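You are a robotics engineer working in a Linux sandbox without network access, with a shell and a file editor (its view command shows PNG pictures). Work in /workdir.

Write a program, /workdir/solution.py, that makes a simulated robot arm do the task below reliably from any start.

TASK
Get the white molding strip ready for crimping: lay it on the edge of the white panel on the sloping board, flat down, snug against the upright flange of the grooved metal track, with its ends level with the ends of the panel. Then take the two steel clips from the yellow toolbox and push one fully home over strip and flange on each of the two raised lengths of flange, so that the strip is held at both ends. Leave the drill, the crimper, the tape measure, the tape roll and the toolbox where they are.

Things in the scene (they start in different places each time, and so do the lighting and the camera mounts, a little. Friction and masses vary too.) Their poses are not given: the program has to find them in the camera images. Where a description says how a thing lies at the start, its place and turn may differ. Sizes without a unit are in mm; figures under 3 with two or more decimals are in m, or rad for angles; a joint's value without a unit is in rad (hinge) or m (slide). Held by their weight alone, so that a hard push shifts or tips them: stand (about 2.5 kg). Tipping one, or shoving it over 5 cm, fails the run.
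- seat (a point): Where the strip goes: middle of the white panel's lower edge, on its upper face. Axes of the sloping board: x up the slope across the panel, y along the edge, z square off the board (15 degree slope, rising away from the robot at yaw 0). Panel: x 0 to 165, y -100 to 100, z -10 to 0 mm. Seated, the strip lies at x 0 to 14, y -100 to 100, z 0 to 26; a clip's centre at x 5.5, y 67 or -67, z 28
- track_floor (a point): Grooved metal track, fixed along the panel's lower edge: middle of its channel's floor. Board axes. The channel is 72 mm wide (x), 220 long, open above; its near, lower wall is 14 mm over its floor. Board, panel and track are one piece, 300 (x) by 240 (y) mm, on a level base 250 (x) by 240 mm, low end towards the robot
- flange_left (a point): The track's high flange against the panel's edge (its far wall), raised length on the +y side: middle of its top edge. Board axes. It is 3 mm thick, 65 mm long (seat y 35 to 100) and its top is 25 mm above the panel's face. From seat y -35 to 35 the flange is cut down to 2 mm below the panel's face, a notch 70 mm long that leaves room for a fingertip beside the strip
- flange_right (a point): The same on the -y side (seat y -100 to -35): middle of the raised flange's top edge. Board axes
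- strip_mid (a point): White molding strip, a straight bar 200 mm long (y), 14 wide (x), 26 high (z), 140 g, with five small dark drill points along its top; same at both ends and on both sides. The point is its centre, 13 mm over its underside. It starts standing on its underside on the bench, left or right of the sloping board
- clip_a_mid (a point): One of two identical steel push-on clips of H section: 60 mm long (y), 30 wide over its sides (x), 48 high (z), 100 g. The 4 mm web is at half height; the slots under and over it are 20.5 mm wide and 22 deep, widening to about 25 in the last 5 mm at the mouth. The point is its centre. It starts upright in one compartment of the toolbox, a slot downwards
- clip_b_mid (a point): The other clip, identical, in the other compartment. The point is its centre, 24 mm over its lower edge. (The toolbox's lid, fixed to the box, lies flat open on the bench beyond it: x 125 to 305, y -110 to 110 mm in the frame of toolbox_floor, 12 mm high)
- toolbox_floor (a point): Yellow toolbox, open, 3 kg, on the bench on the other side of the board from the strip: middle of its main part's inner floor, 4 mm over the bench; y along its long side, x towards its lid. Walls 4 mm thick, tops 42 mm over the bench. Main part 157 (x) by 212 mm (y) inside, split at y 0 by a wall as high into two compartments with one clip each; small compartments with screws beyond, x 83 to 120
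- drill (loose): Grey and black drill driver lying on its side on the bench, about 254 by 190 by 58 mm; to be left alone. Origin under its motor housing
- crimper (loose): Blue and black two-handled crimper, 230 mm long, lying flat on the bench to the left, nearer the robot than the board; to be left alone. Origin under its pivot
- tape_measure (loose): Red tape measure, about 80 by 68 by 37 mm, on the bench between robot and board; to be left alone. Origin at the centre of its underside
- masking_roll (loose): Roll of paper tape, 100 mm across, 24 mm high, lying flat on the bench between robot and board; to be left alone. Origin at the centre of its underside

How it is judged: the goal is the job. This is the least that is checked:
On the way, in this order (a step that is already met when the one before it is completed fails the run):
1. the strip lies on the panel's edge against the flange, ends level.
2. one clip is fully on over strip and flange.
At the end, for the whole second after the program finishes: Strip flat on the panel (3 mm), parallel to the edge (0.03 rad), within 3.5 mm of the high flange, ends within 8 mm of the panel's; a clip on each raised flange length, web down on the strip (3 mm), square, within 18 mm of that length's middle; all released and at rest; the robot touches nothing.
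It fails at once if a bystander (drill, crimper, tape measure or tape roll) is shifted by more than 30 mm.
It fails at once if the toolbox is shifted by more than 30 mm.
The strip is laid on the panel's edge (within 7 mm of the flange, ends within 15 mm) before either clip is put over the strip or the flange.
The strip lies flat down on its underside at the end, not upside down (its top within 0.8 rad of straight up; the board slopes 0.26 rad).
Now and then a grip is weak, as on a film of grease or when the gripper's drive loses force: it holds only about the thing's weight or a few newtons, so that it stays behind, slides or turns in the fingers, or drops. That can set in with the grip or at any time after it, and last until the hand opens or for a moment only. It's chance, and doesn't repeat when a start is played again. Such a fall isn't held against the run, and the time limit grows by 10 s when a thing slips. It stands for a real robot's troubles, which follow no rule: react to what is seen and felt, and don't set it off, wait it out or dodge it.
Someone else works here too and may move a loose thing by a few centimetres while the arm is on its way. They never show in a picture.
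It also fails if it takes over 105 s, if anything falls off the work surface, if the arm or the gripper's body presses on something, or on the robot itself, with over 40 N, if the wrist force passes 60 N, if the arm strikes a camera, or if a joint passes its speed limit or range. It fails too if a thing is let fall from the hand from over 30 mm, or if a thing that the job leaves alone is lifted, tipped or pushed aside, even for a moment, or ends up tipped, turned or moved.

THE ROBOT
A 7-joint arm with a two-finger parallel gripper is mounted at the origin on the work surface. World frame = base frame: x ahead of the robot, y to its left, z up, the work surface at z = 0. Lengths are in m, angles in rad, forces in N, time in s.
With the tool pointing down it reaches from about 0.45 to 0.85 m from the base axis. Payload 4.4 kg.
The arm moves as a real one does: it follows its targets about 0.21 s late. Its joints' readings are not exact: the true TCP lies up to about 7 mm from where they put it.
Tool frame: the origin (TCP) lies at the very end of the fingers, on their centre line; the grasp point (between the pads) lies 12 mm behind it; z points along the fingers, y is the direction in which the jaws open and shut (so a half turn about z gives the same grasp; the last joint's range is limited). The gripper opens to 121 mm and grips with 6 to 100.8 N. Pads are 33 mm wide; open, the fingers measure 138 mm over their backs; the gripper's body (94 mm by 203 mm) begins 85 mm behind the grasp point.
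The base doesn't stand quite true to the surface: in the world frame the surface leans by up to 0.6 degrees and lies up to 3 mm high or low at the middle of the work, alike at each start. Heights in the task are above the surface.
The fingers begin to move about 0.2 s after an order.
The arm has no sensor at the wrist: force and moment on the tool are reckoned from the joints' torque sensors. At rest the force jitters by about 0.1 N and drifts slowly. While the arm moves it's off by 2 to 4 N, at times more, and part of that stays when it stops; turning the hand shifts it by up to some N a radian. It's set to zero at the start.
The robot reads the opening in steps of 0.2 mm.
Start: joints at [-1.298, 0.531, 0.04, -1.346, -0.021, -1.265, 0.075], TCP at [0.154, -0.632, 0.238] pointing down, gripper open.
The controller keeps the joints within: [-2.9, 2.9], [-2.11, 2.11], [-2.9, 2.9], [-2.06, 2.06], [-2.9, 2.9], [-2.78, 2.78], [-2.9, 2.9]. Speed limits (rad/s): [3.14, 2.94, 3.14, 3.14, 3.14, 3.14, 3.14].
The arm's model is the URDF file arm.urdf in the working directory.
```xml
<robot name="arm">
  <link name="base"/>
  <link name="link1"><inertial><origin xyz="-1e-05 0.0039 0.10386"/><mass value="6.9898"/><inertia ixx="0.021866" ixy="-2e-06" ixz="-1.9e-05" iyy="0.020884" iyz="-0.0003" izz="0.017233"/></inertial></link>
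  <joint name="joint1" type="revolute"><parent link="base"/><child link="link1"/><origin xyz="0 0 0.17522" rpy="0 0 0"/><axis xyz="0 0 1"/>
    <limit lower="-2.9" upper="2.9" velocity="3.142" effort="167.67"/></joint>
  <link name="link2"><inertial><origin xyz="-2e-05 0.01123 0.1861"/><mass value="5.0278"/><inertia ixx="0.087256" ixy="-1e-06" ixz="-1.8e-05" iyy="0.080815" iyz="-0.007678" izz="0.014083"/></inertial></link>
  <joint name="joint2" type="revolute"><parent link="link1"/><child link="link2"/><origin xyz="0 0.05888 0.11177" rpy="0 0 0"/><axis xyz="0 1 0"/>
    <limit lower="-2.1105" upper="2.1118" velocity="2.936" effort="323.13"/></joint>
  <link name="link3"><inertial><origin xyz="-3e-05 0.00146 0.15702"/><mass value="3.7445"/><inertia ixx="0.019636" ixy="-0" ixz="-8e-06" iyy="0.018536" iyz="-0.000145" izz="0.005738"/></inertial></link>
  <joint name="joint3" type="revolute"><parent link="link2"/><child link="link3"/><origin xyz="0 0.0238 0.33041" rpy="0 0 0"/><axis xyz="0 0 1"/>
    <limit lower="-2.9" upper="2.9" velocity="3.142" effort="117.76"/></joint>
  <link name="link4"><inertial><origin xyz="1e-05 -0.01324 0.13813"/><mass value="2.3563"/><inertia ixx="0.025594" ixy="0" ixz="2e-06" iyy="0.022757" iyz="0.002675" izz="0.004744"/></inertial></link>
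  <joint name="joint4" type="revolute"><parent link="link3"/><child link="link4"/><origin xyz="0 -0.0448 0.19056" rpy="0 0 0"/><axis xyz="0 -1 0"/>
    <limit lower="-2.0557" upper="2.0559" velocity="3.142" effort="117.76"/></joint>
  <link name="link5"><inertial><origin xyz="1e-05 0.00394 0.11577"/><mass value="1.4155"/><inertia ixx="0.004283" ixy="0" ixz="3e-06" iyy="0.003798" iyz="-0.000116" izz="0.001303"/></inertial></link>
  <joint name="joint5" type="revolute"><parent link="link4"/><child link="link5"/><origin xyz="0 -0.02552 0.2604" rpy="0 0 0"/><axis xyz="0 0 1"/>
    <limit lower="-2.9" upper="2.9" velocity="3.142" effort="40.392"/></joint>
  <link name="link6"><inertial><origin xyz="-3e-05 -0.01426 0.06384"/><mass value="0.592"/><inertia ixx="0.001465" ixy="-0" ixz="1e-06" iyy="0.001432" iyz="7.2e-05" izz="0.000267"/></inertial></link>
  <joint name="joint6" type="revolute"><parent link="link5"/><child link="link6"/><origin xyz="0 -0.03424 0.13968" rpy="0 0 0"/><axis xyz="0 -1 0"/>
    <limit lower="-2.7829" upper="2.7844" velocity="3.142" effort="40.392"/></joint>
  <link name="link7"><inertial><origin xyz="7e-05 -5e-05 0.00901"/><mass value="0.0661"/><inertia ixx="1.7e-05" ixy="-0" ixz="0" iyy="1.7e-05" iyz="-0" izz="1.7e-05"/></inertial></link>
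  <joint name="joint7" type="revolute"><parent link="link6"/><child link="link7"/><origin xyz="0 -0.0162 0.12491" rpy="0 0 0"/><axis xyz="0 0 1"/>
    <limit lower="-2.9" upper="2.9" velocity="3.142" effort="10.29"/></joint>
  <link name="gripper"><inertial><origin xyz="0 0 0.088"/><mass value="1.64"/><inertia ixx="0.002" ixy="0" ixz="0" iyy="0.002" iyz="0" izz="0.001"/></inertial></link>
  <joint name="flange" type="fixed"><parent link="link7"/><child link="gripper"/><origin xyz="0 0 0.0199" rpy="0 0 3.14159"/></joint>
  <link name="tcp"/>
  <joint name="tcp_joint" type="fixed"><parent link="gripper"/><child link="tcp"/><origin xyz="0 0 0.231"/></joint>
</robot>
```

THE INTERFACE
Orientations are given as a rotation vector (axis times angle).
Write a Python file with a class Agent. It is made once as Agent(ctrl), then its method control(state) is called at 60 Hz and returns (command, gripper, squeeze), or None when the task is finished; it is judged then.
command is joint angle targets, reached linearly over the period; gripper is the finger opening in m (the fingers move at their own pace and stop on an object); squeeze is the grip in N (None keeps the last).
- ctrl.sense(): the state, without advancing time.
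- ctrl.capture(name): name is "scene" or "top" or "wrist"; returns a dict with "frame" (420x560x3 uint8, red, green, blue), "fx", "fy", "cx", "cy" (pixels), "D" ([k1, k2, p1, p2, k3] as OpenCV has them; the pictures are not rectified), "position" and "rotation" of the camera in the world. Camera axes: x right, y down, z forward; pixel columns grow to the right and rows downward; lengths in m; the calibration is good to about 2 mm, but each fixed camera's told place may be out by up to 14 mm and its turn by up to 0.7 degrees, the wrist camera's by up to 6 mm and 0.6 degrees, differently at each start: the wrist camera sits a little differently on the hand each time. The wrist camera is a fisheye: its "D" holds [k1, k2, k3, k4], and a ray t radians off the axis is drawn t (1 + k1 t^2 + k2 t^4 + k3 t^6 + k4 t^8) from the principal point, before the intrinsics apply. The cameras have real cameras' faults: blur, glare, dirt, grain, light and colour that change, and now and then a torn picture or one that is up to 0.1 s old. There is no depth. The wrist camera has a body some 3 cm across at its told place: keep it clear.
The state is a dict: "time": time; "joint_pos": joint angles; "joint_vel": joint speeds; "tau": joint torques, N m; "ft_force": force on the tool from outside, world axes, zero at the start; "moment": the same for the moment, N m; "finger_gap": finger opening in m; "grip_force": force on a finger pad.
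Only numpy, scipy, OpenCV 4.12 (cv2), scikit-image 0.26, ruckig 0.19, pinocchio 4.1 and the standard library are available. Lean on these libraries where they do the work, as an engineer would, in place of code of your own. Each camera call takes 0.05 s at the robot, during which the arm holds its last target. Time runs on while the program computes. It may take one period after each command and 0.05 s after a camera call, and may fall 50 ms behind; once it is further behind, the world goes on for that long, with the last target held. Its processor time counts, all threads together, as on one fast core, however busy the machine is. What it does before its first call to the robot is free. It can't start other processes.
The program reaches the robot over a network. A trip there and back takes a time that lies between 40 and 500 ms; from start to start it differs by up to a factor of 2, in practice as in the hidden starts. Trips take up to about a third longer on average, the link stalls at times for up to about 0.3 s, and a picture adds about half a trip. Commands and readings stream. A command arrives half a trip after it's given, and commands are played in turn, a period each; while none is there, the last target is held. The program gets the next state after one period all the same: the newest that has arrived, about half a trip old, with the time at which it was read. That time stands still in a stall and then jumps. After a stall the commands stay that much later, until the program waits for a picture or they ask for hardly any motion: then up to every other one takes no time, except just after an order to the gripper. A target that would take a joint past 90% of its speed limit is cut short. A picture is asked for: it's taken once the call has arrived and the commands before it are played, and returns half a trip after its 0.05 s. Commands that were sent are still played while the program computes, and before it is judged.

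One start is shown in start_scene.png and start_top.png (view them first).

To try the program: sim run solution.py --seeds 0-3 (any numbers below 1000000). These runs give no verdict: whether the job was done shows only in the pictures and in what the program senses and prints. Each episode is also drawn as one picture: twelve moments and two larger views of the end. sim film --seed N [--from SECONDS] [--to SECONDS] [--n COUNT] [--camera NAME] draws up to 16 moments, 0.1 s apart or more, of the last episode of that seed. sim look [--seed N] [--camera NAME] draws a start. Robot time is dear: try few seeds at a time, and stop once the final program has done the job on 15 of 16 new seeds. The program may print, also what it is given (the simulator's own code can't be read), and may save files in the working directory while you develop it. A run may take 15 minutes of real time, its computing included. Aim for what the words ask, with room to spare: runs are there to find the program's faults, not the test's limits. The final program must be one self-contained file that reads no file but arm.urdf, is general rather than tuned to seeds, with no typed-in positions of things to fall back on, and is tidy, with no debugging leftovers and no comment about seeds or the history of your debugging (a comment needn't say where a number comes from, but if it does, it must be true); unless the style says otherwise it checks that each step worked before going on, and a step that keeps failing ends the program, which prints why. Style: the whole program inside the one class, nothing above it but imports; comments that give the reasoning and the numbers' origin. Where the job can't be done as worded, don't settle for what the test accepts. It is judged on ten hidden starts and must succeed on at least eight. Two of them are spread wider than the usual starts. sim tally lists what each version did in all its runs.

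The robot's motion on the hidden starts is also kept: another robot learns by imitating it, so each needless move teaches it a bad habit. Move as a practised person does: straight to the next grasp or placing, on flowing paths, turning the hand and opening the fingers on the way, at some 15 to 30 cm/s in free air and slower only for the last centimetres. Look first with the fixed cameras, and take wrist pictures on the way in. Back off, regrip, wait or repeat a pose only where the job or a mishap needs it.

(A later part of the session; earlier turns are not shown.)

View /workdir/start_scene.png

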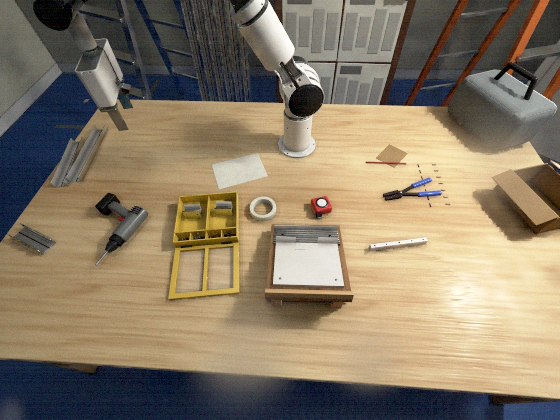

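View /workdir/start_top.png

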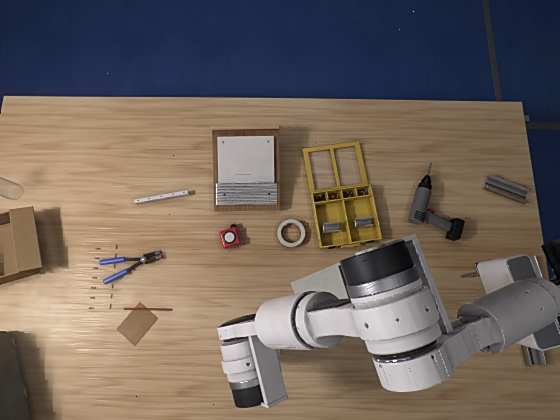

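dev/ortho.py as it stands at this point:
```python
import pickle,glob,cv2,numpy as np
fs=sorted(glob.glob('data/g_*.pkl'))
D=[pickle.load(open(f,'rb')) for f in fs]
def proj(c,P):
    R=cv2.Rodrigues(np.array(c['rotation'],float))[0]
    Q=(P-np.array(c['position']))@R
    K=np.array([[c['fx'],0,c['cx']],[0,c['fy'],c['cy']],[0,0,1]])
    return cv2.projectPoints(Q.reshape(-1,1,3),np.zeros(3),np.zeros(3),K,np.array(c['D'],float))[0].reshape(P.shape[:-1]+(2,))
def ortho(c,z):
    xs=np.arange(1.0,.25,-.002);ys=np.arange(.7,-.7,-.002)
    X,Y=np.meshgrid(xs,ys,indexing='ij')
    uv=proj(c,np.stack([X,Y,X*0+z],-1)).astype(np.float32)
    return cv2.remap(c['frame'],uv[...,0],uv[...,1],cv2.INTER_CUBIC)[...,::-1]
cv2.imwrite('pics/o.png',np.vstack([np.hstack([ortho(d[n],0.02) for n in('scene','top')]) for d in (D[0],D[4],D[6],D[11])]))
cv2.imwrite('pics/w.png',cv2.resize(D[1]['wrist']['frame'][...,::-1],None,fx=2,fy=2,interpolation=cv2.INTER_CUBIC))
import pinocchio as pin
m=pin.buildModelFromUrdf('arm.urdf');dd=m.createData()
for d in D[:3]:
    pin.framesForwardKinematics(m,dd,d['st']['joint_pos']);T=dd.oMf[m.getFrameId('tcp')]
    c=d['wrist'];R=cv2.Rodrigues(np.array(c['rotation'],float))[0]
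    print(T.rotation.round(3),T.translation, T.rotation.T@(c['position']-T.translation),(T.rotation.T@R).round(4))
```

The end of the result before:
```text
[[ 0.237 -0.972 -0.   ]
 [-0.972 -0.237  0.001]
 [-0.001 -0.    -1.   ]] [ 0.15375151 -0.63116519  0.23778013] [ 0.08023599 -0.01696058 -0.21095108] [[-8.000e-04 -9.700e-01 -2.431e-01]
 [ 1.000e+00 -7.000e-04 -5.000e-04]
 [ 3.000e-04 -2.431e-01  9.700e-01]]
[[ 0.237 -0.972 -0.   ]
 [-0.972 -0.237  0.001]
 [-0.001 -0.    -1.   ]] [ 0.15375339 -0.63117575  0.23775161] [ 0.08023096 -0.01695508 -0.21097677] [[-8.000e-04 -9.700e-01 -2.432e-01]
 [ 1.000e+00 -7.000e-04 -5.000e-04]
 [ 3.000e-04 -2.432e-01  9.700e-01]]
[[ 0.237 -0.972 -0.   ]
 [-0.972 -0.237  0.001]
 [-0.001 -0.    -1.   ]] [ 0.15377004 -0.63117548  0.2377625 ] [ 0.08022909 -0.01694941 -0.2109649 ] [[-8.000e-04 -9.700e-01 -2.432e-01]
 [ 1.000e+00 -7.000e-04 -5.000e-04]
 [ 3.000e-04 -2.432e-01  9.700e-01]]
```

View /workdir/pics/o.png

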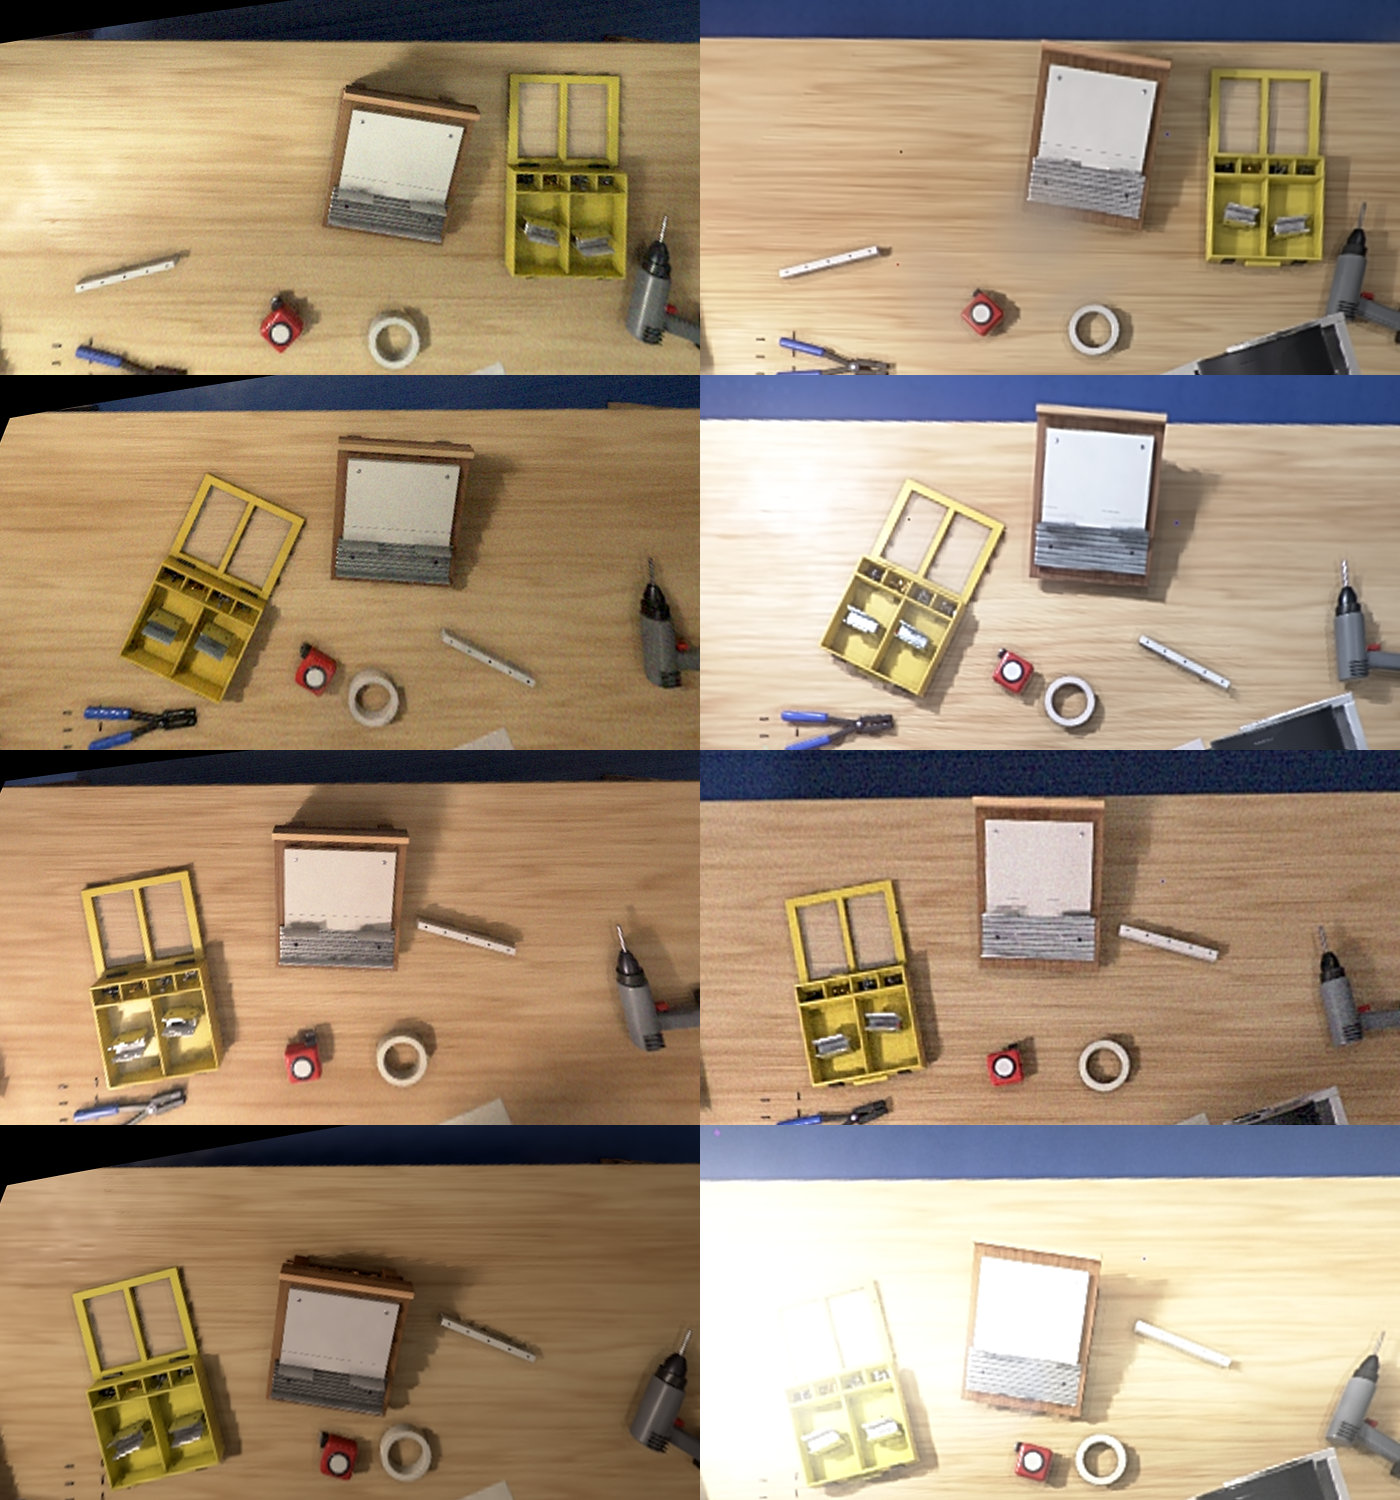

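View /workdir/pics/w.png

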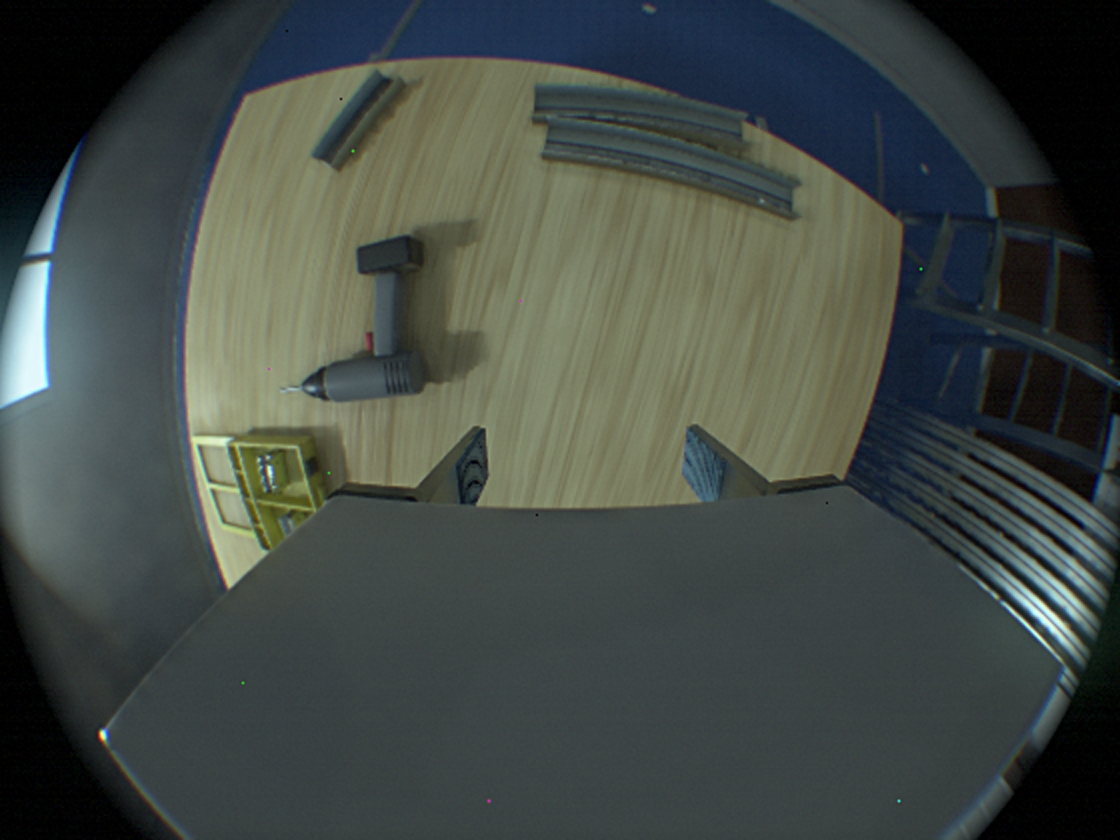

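```bash
cd /workdir; cat > dev/v0.py <<'E'
import pickle,glob,cv2,numpy as np,time
from scipy.optimize import least_squares
from scipy.spatial.transform import Rotation as Rot
fs=sorted(glob.glob('data/g_*.pkl'))
D=[pickle.load(open(f,'rb')) for f in fs]
ims=[cv2.resize(d['wrist']['frame'][195:270,150:440,::-1],None,fx=3,fy=3,interpolation=cv2.INTER_CUBIC) for d in D]
cv2.imwrite('pics/f.png',np.vstack([np.hstack(ims[i:i+2]) for i in range(0,12,2)]))
# rough panel corners by segmentation, then PnP
for d in D:
  o=[]
  for n in('scene','top'):
    c=d[n];K=np.array([[c['fx'],0,c['cx']],[0,c['fy'],c['cy']],[0,0,1]])
    im=cv2.undistort(c['frame'],K,np.array(c['D'],float))
    R=cv2.Rodrigues(np.array(c['rotation'],float))[0];p=np.array(c['position'])
    L=cv2.GaussianBlur(np.log(im[...,2].astype(np.float32)+8),(0,0),.7)
    def S(P):
        Q=(P-p)@R@K.T;uv=(Q[...,:2]/Q[...,2:]).astype(np.float32)
        return cv2.remap(L,uv[...,0],uv[...,1],cv2.INTER_LINEAR)
    def pts(e):
        t=np.linspace(.03,.155,8);u=np.linspace(-.09,.09,8)
        return np.r_[np.c_[t,0*t+.1+e,0*t],np.c_[t,0*t-.1-e,0*t],np.c_[0*u+.165+e,u,0*u]]
    o.append(S)
    def sc(C,e):
        Rs=Rot.from_euler('yz',np.c_[C[:,0]*0-.2618,C[:,3]]).as_matrix()
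        f=lambda P:S(np.einsum('nij,kj->nki',Rs,P)+C[:,None,:3])
        return np.clip(f(pts(-e))-f(pts(e)),-1,1.).mean(1)
    G=np.stack(np.meshgrid(np.arange(.5,.8,.01),np.arange(-.15,.15,.01),[.06],np.arange(-.4,.4,.05)),-1).reshape(-1,4)
    b=G[sc(G,.01).argmax()]
    rg=np.random.default_rng(0)
    for s in(1,.6,.4,.2,.1,.05):
        G=b+rg.normal(size=(3000,4))*[.01,.01,.02,.05]*s;G[0]=b
        b=G[sc(G,.003).argmax()]
    print(n,b.round(3),end='  ')
  print()
E
python dev/v0.py
```

View /workdir/pics/f.png

```text
scene [ 0.633 -0.076  0.077 -0.155]  top [ 0.645 -0.077  0.076 -0.17 ]  
scene [0.575 0.088 0.06  0.144]  top [0.556 0.106 0.068 0.136]  
scene [ 0.502 -0.001  0.071  0.034]  top [ 0.49  -0.011  0.085  0.028]  
scene [ 0.601 -0.012  0.063 -0.13 ]  top [ 0.606 -0.022  0.098 -0.125]  
scene [ 0.689 -0.085  0.079 -0.059]  top [ 0.677 -0.083  0.066 -0.08 ]  
scene [ 0.667  0.101  0.079 -0.128]  top [ 0.664  0.099  0.059 -0.147]  
scene [ 0.661  0.024  0.068 -0.024]  top [ 0.65   0.02   0.071 -0.029]  
scene [ 0.576  0.032  0.073 -0.095]  top [ 0.571  0.022  0.082 -0.072]  
scene [ 0.632 -0.02   0.065  0.087]  top [ 0.614 -0.025  0.084  0.087]  
scene [0.506 0.017 0.07  0.088]  top [0.517 0.015 0.076 0.08 ]  
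scene [ 0.526  0.058  0.072 -0.114]  top [ 0.516  0.046  0.072 -0.117]  
scene [ 0.538  0.036  0.072 -0.145]  top [ 0.517  0.044  0.087 -0.143]
```

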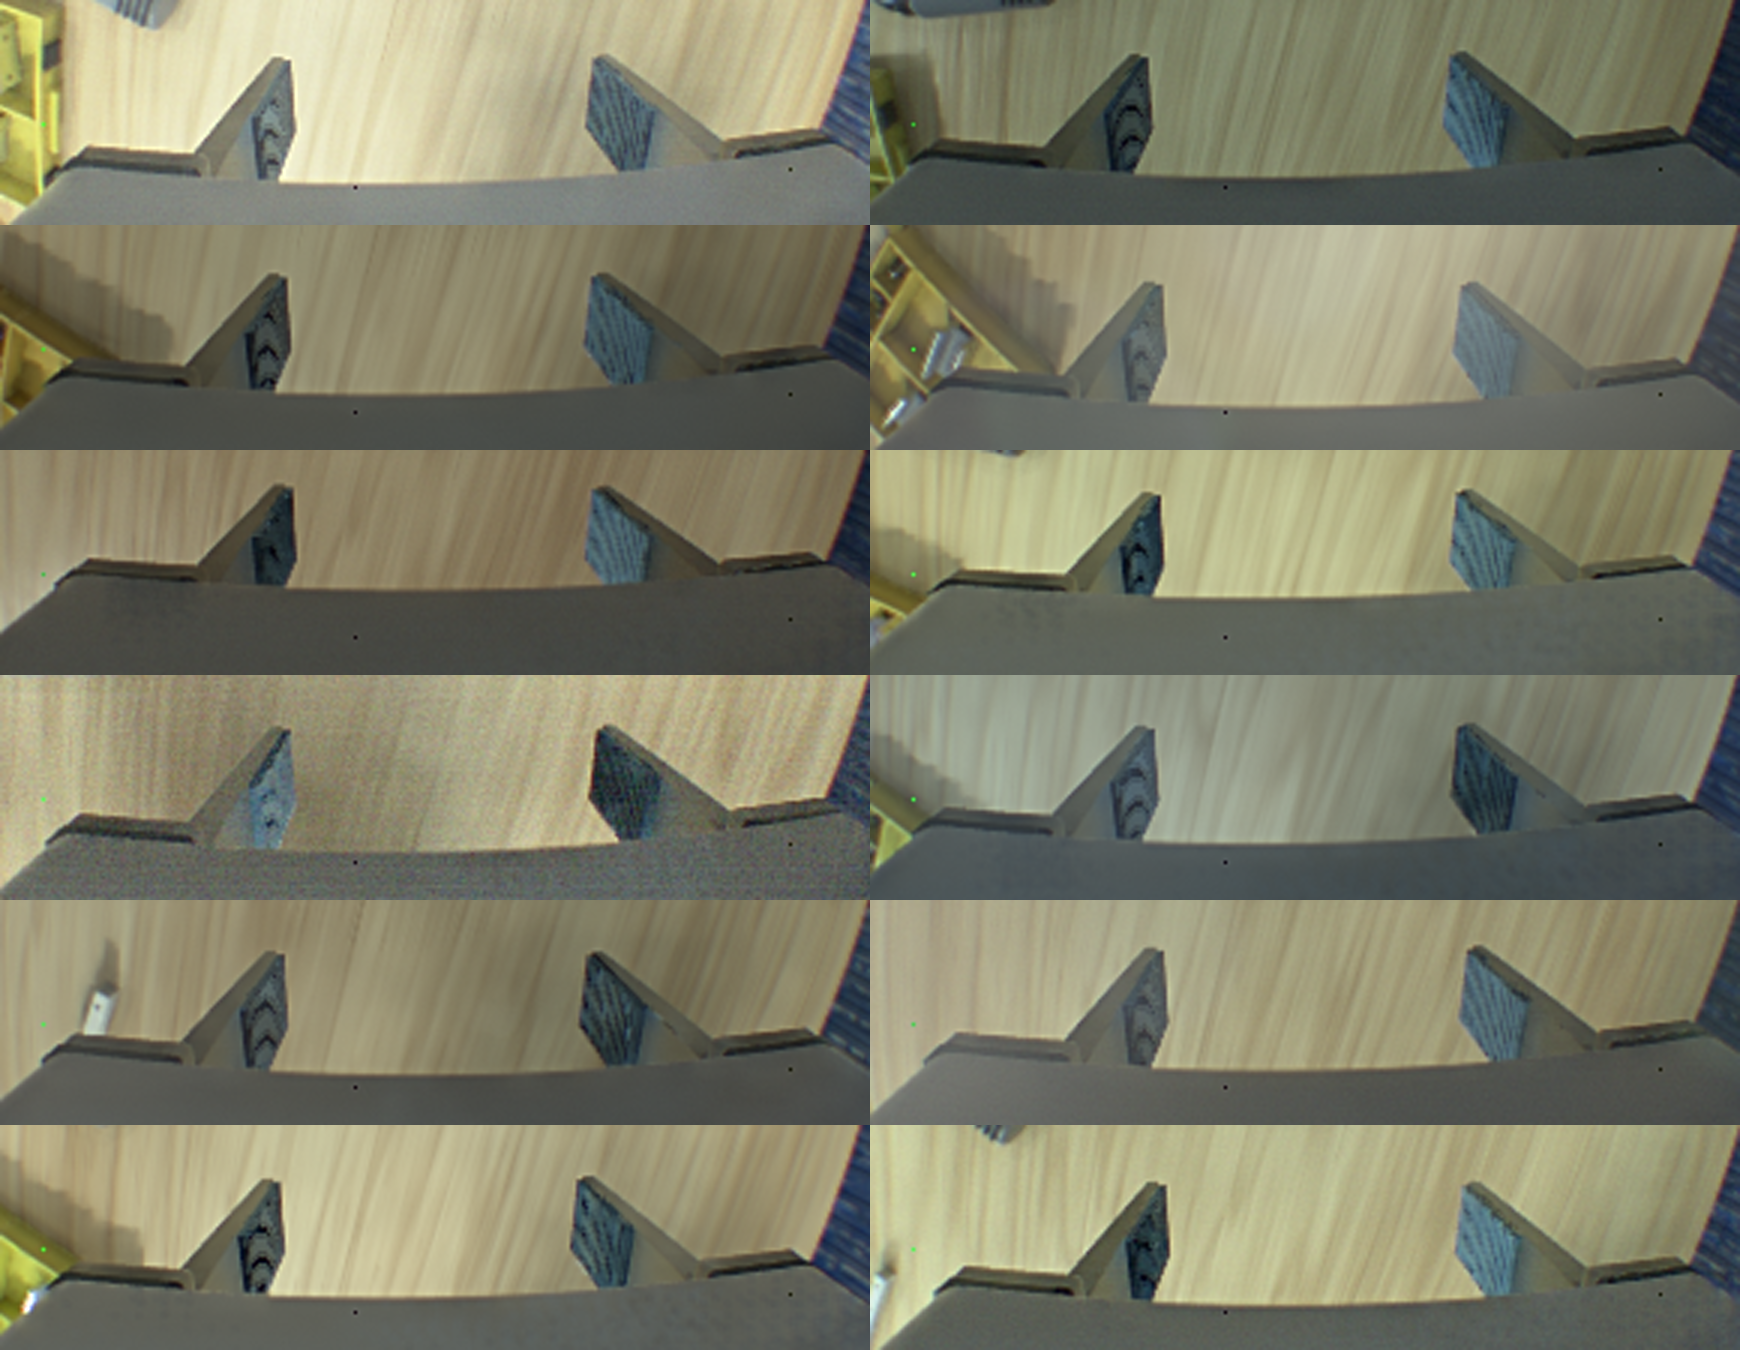

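```bash
cd /workdir; cat > dev/core0.py <<'E'
import cv2
import numpy as np
import pinocchio as pin
import ruckig
from scipy.spatial.transform import Rotation
class Agent:
    DT=1/60; SLOPE=np.radians(15); SEAT_Z=.072
    def __init__(self, ctrl):
        self.ctrl=ctrl
        self.model=pin.buildModelFromUrdf('arm.urdf'); self.data=self.model.createData(); self.tcp=self.model.getFrameId('tcp')
        self.maps={}
        self.job=None; self.opening=.121; self.squeeze=30.
    def control(self,state):
        self.state=state
        if self.job is None:
            self.q=np.array(state['joint_pos']); self.q0=self.q.copy(); self.aim=self.fk(self.q); self.job=self.run()
        try: next(self.job)
        except StopIteration: return None
        return self.q.copy(),self.opening,self.squeeze
    @staticmethod
    def pose(x=0,y=0,z=0,yaw=0,pitch=0,roll=0):
        T=np.eye(4); T[:3,:3]=Rotation.from_euler('xyz',[roll,pitch,yaw]).as_matrix(); T[:3,3]=x,y,z; return T
    def fk(self,q):
        pin.framesForwardKinematics(self.model,self.data,q); return self.data.oMf[self.tcp].homogeneous.copy()
    def ik(self,T,q,n=2):
        q=q.copy()
        for i in range(n):
            C=self.fk(q); e=np.r_[T[:3,3]-C[:3,3],pin.log3(T[:3,:3]@C[:3,:3].T)]
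            J=pin.computeFrameJacobian(self.model,self.data,q,self.tcp,pin.LOCAL_WORLD_ALIGNED)
            Ji=J.T@np.linalg.inv(J@J.T+1e-5*np.eye(6))
            pull=np.zeros(7); pull[2]=-.05*q[2]
            q+=Ji@e+(np.eye(7)-Ji@J)@pull*(i==0)
        return q
    def profile(self,T,speed):
        pass
    def move(self,*goals,overlap=.35):
        legs=[];A=self.aim;t0=0;end=0
        for B,speed in goals:
            d=B[:3,3]-A[:3,3];w=pin.log3(B[:3,:3]@A[:3,:3].T)
            mid=(A[:2,3]+B[:2,3])/2;r=np.linalg.norm(mid)
            bulge=np.r_[mid/r,0]*max(0,min(.5,np.linalg.norm(A[:2,3]),np.linalg.norm(B[:2,3]))-r)
            L=max(np.linalg.norm(d),.25*np.linalg.norm(w),1e-5)
            i=ruckig.InputParameter(1);i.target_position=[1.];i.max_velocity=[speed/L];i.max_acceleration=[.8/L];i.max_jerk=[5/L]
            tr=ruckig.Trajectory(1);ruckig.Ruckig(1).calculate(i,tr)
            t0=max(t0,end-overlap,end-tr.duration);legs.append((t0,tr,d,w,bulge));end=t0+tr.duration;A=B
        S=self.aim
        for t in np.arange(1,np.ceil(end/self.DT)+1)*self.DT:
            T=S.copy()
            for t0,tr,d,w,b in legs:
                s=tr.at_time(min(max(t-t0,0),tr.duration))[0][0]
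                T[:3,3]+=s*d+4*s*(1-s)*b;T[:3,:3]=pin.exp3(s*w)@T[:3,:3]
            self.aim=T;self.q=self.ik(T,self.q);yield
    def wait(self,s):
        for _ in range(round(s/self.DT)): yield
    def view(self,name,c=None):
        c=c or self.ctrl.capture(name)
        if name not in self.maps:
            K=np.array([[c['fx'],0,c['cx']],[0,c['fy'],c['cy']],[0,0,1]]);D=np.array(c['D'],float)
            if name=='wrist':
                N=np.array([[300,0,380],[0,300,400],[0,0,1.]])
                m=cv2.fisheye.initUndistortRectifyMap(K,D,np.eye(3),N,(760,520),cv2.CV_32FC1)
            else:
                N=K;m=cv2.initUndistortRectifyMap(K,D,None,K,(560,420),cv2.CV_32FC1)
            self.maps[name]=N,m
        K,m=self.maps[name]
        rgb=cv2.remap(c['frame'],*m,cv2.INTER_CUBIC)
        T=np.eye(4);T[:3,:3]=Rotation.from_rotvec(np.array(c['rotation'])).as_matrix();T[:3,3]=c['position']
        L=np.log(cv2.GaussianBlur(rgb.astype(np.float32),(0,0),.8)+10)
        return dict(rgb=rgb,K=K,T=T,L=L,white=2*L[...,2]-L[...,0],yellow=L[...,1]-L[...,2],blue=L[...,2].copy())
    def scan(self,v,feat,pts,rate,T,xs,ys,yaws):
        M=v['K']@np.linalg.inv(v['T'])[:3]
        G=np.stack(np.meshgrid(xs,ys,[0],indexing='ij'),-1).reshape(-1,3)
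        best=(-9,T)
        for a in yaws:
            B=T@self.pose(yaw=a) if 0 else T.copy()
            B[:3,:3]=self.pose(yaw=a)[:3,:3]@T[:3,:3]
            H=((pts.reshape(-1,3)@B[:3,:3].T+B[:3,3])@M[:,:3].T+M[:,3]).astype(np.float32)
            S=(G@M[:,:3].T).astype(np.float32)
            w=S[:,2:]+H[:,2]
            f=cv2.remap(v[feat],(S[:,:1]+H[:,0])/w,(S[:,1:2]+H[:,1])/w,cv2.INTER_LINEAR,borderMode=cv2.BORDER_REPLICATE)
            s=rate(f.reshape((-1,)+pts.shape[:-1]));k=s.argmax()
            if s[k]>best[0]:
                B[:3,3]+=G[k];best=(s[k],B)
        return best
    @staticmethod
    def line(a,b,n): return np.linspace(a,b,n)/1000
    def locate(self,views,feat,pts,rate,T,sx,sy,syaw,step,astep):
        sp=lambda h,s:np.arange(-round(h/s),round(h/s)+1)*s
        out=[]
        for v in views:
            _,G=self.scan(v,feat,pts,rate,T,sp(sx,step),sp(sy,step),sp(syaw,astep))
            out.append([self.scan(u,feat,pts,rate,G,sp(.03,step/2),sp(.03,step/2),sp(astep,astep/2)) for u in views])
        f=max(out,key=lambda f:sum(s for s,_ in f))
        w=np.array([max(s,1e-3)**2 for s,_ in f]);T=f[w.argmax()][1].copy()
        T[:3,3]=np.average([G[:3,3] for _,G in f],axis=0,weights=w)
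        return [round(float(s),2) for s,_ in f],T
    def survey(self,views):
        ln=self.line
        def panel(e): return np.r_[ln((30,100+e,0),(155,100+e,0),6),ln((30,-100-e,0),(155,-100-e,0),6),ln((165+e,-90,0),(165+e,90,0),8)]
        step=lambda f:np.clip(f[:,0]-f[:,1],-.8,.8).mean(1)
        sb,board=self.locate(views,'blue',np.array([panel(-9),panel(9)]),step,self.pose(.6,0,self.SEAT_Z,pitch=-self.SLOPE),.2,.22,.6,.014,.1)
        def box(e): return np.r_[ln((-70,110+e,38),(110,110+e,38),6),ln((-70,-110-e,38),(110,-110-e,38),6),ln((-82-e,-100,38),(-82-e,100,38),6),ln((140,110+e,8),(295,110+e,8),4),ln((140,-110-e,8),(295,-110-e,8),4),ln((305+e,-100,8),(305+e,100,8),6)]
        step2=lambda f:np.clip(f[:,0]-f[:,1],-.4,.4).mean(1)
        sx,bx=self.locate(views,'yellow',np.array([box(-9),box(9)]),step2,self.pose(.55,0,.004),.2,.6,.9,.016,.1)
        side=-np.sign(bx[1,3]-board[1,3])
        pts=np.array([ln((x,-90,z),(x,90,z),7) for x,z in((0,13),(-24,0),(24,0))])
        def ridge(f):
            d=np.clip(np.minimum(f[:,0]-f[:,1],f[:,0]-f[:,2]),-.4,.4); return (d.mean(1)+d.min(1))/2
        ss,st=self.locate(views,'white',pts,ridge,self.pose(.55,board[1,3]+side*.40,.013),.23,.23,1.57,.008,.08)
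        self.sc=(sb,sx,ss)
        return board,bx,st
    def over(self,T,x=0,y=0,z=0,side=-1):
        return T@self.pose(x,y,z,yaw=side*np.pi/2,roll=np.pi)
    def run(self):
        V=[self.view('top'),self.view('scene')];self.view('wrist')
        board,box,st=self.survey(V)
        if st[0,0]<0: st=st@self.pose(yaw=np.pi)
        sd=-1
        yaw=np.arctan2(st[1,0],st[0,0]); th=np.arctan2(st[1,3],st[0,3])
        if th-yaw>1.1: sd=1
        looks=[self.over(st,0,-sd*.03,.07,sd),self.over(board,.02,0,.075,sd)]
        for k in(-1,1): looks.append(self.over(box,0,k*.053,.095,sd))
        for T in looks:
            up=T.copy();up[2,3]=max(T[2,3],.17)
            u0=self.aim.copy();u0[2,3]=max(u0[2,3],.17)
            self.opening=.06
            yield from self.move((u0,.25),(up,.3),(T,.25))
            yield from self.wait(.3)
            self.view('wrist')
            print(self.state['time'],self.q.round(2),self.state['ft_force'].round(1))
E
cat > dev/rec.py <<'E'
# appended to a program: records pictures, states and commands
import pickle as _p, time as _t
_Base=Agent
class _Ctrl:
    def __init__(s,c): s.c=c; s.caps=[]
    def sense(s): return s.c.sense()
    def capture(s,n):
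        r=s.c.capture(n); s.caps.append((n,r,s.c.sense(),len(s.log))); return r
class Agent(_Base):
    def __init__(s,c):
        s._c=_Ctrl(c); s._c.log=[]; super().__init__(s._c)
    def control(s,st):
        r=None
        try:
            t=_t.process_time(); r=super().control(st)
            s._c.log.append((st,r,_t.process_time()-t))
            return r
        finally:
            if r is None: _p.dump(dict(caps=s._c.caps,log=s._c.log,dbg=getattr(s,'_dbg',None)),open('/workdir/data/last_%d.pkl'%(_t.time()*1000),'wb'))
E
cat > dev/go.sh <<'E'
#!/bin/bash
# go.sh program tag seeds...
cd /workdir; p=$1; tag=$2; shift; shift
cat $p dev/rec.py > dev/_run.py
for s in "$@"; do sim run dev/_run.py --seeds $s; for f in data/last_*.pkl; do [ -f $f ] && mv $f data/${tag}_$s.pkl; done; done
E
chmod +x dev/go.sh
cat > dev/t1.py <<'E'
import pickle,glob,time,sys
exec(open('dev/core0.py').read())
D=[pickle.load(open(f,'rb')) for f in sorted(glob.glob('data/g_*.pkl'))]
a=Agent(None);ims=[]
def draw(im,v,T,P,col):
    M=v['K']@np.linalg.inv(v['T'])[:3]@T;h=np.c_[np.array(P)/1000,np.ones(len(P))]@M.T
    cv2.polylines(im,[np.int32(h[:,:2]/h[:,2:]*16)],True,col,1,cv2.LINE_AA,4)
for d in D:
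    t=time.time();V=[a.view(n,d[n]) for n in('top','scene')];r=a.survey(V)
    print(round(time.time()-t,2),a.sc,[np.r_[T[:2,3],np.arctan2(T[1,0],T[0,0])].round(3).tolist() for T in r])
    v=V[0];im=v['rgb'][...,::-1].copy()
    draw(im,v,r[0],[(0,-100,0),(165,-100,0),(165,100,0),(0,100,0)],(0,0,255))
    draw(im,v,r[1],[(-82,-110,38),(120,-110,38),(120,110,38),(-82,110,38)],(0,0,255))
    draw(im,v,r[2],[(-7,-100,13),(7,-100,13),(7,100,13),(-7,100,13)],(0,0,255));ims.append(im[70:300])
cv2.imwrite('pics/o.png',np.vstack([np.hstack(ims[i:i+3]) for i in range(0,12,3)]))
E
OMP_NUM_THREADS=1 python dev/t1.py
```

View /workdir/pics/o.png

```text
0.23 ([0.8, 0.8], [0.34, 0.33], [0.4, 0.4]) [[0.642, -0.074, -0.2], [0.554, -0.424, -0.05], [0.462, 0.444, 0.2]]
0.23 ([0.8, 0.8], [0.34, 0.4], [0.4, 0.4]) [[0.565, 0.094, 0.1], [0.572, -0.313, 0.3], [0.434, 0.4, 0.0]]
0.22 ([0.8, 0.8], [0.33, 0.35], [0.4, 0.4]) [[0.499, -0.007, 0.0], [0.458, -0.319, -0.25], [0.576, 0.295, -0.4]]
0.19 ([0.8, 0.8], [0.36, 0.36], [0.4, 0.4]) [[0.61, -0.01, -0.2], [0.47, -0.356, -0.55], [0.526, 0.302, -0.68]]
0.19 ([0.79, 0.8], [0.25, 0.4], [0.4, 0.4]) [[0.677, -0.084, -0.1], [0.484, 0.32, -0.45], [0.426, -0.278, -0.52]]
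0.17 ([0.8, 0.8], [0.38, 0.37], [0.4, 0.4]) [[0.66, 0.098, -0.15], [0.51, -0.256, -0.05], [0.458, 0.254, -0.72]]
0.17 ([0.8, 0.8], [0.36, 0.28], [0.4, 0.4]) [[0.656, 0.025, -0.05], [0.433, 0.371, 0.2], [0.62, -0.24, -0.36]]
0.17 ([0.8, 0.8], [0.38, 0.36], [0.4, 0.4]) [[0.572, 0.028, -0.1], [0.462, -0.256, -0.3], [0.528, 0.39, 0.12]]
0.16 ([0.8, 0.8], [0.36, 0.34], [0.4, 0.4]) [[0.628, -0.021, 0.05], [0.433, 0.312, -0.05], [0.448, -0.373, -0.36]]
0.17 ([0.76, 0.79], [0.21, 0.34], [0.4, 0.4]) [[0.512, 0.014, 0.1], [0.512, 0.414, -0.2], [0.626, -0.242, 0.48]]
0.17 ([0.8, 0.8], [0.39, 0.38], [0.4, 0.4]) [[0.52, 0.053, -0.15], [0.478, -0.284, -0.25], [0.476, 0.342, 0.36]]
0.17 ([0.52, 0.8], [0.1, 0.37], [0.37, 0.4]) [[0.533, 0.044, -0.2], [0.396, 0.369, 0.3], [0.566, -0.274, -0.44]]
```

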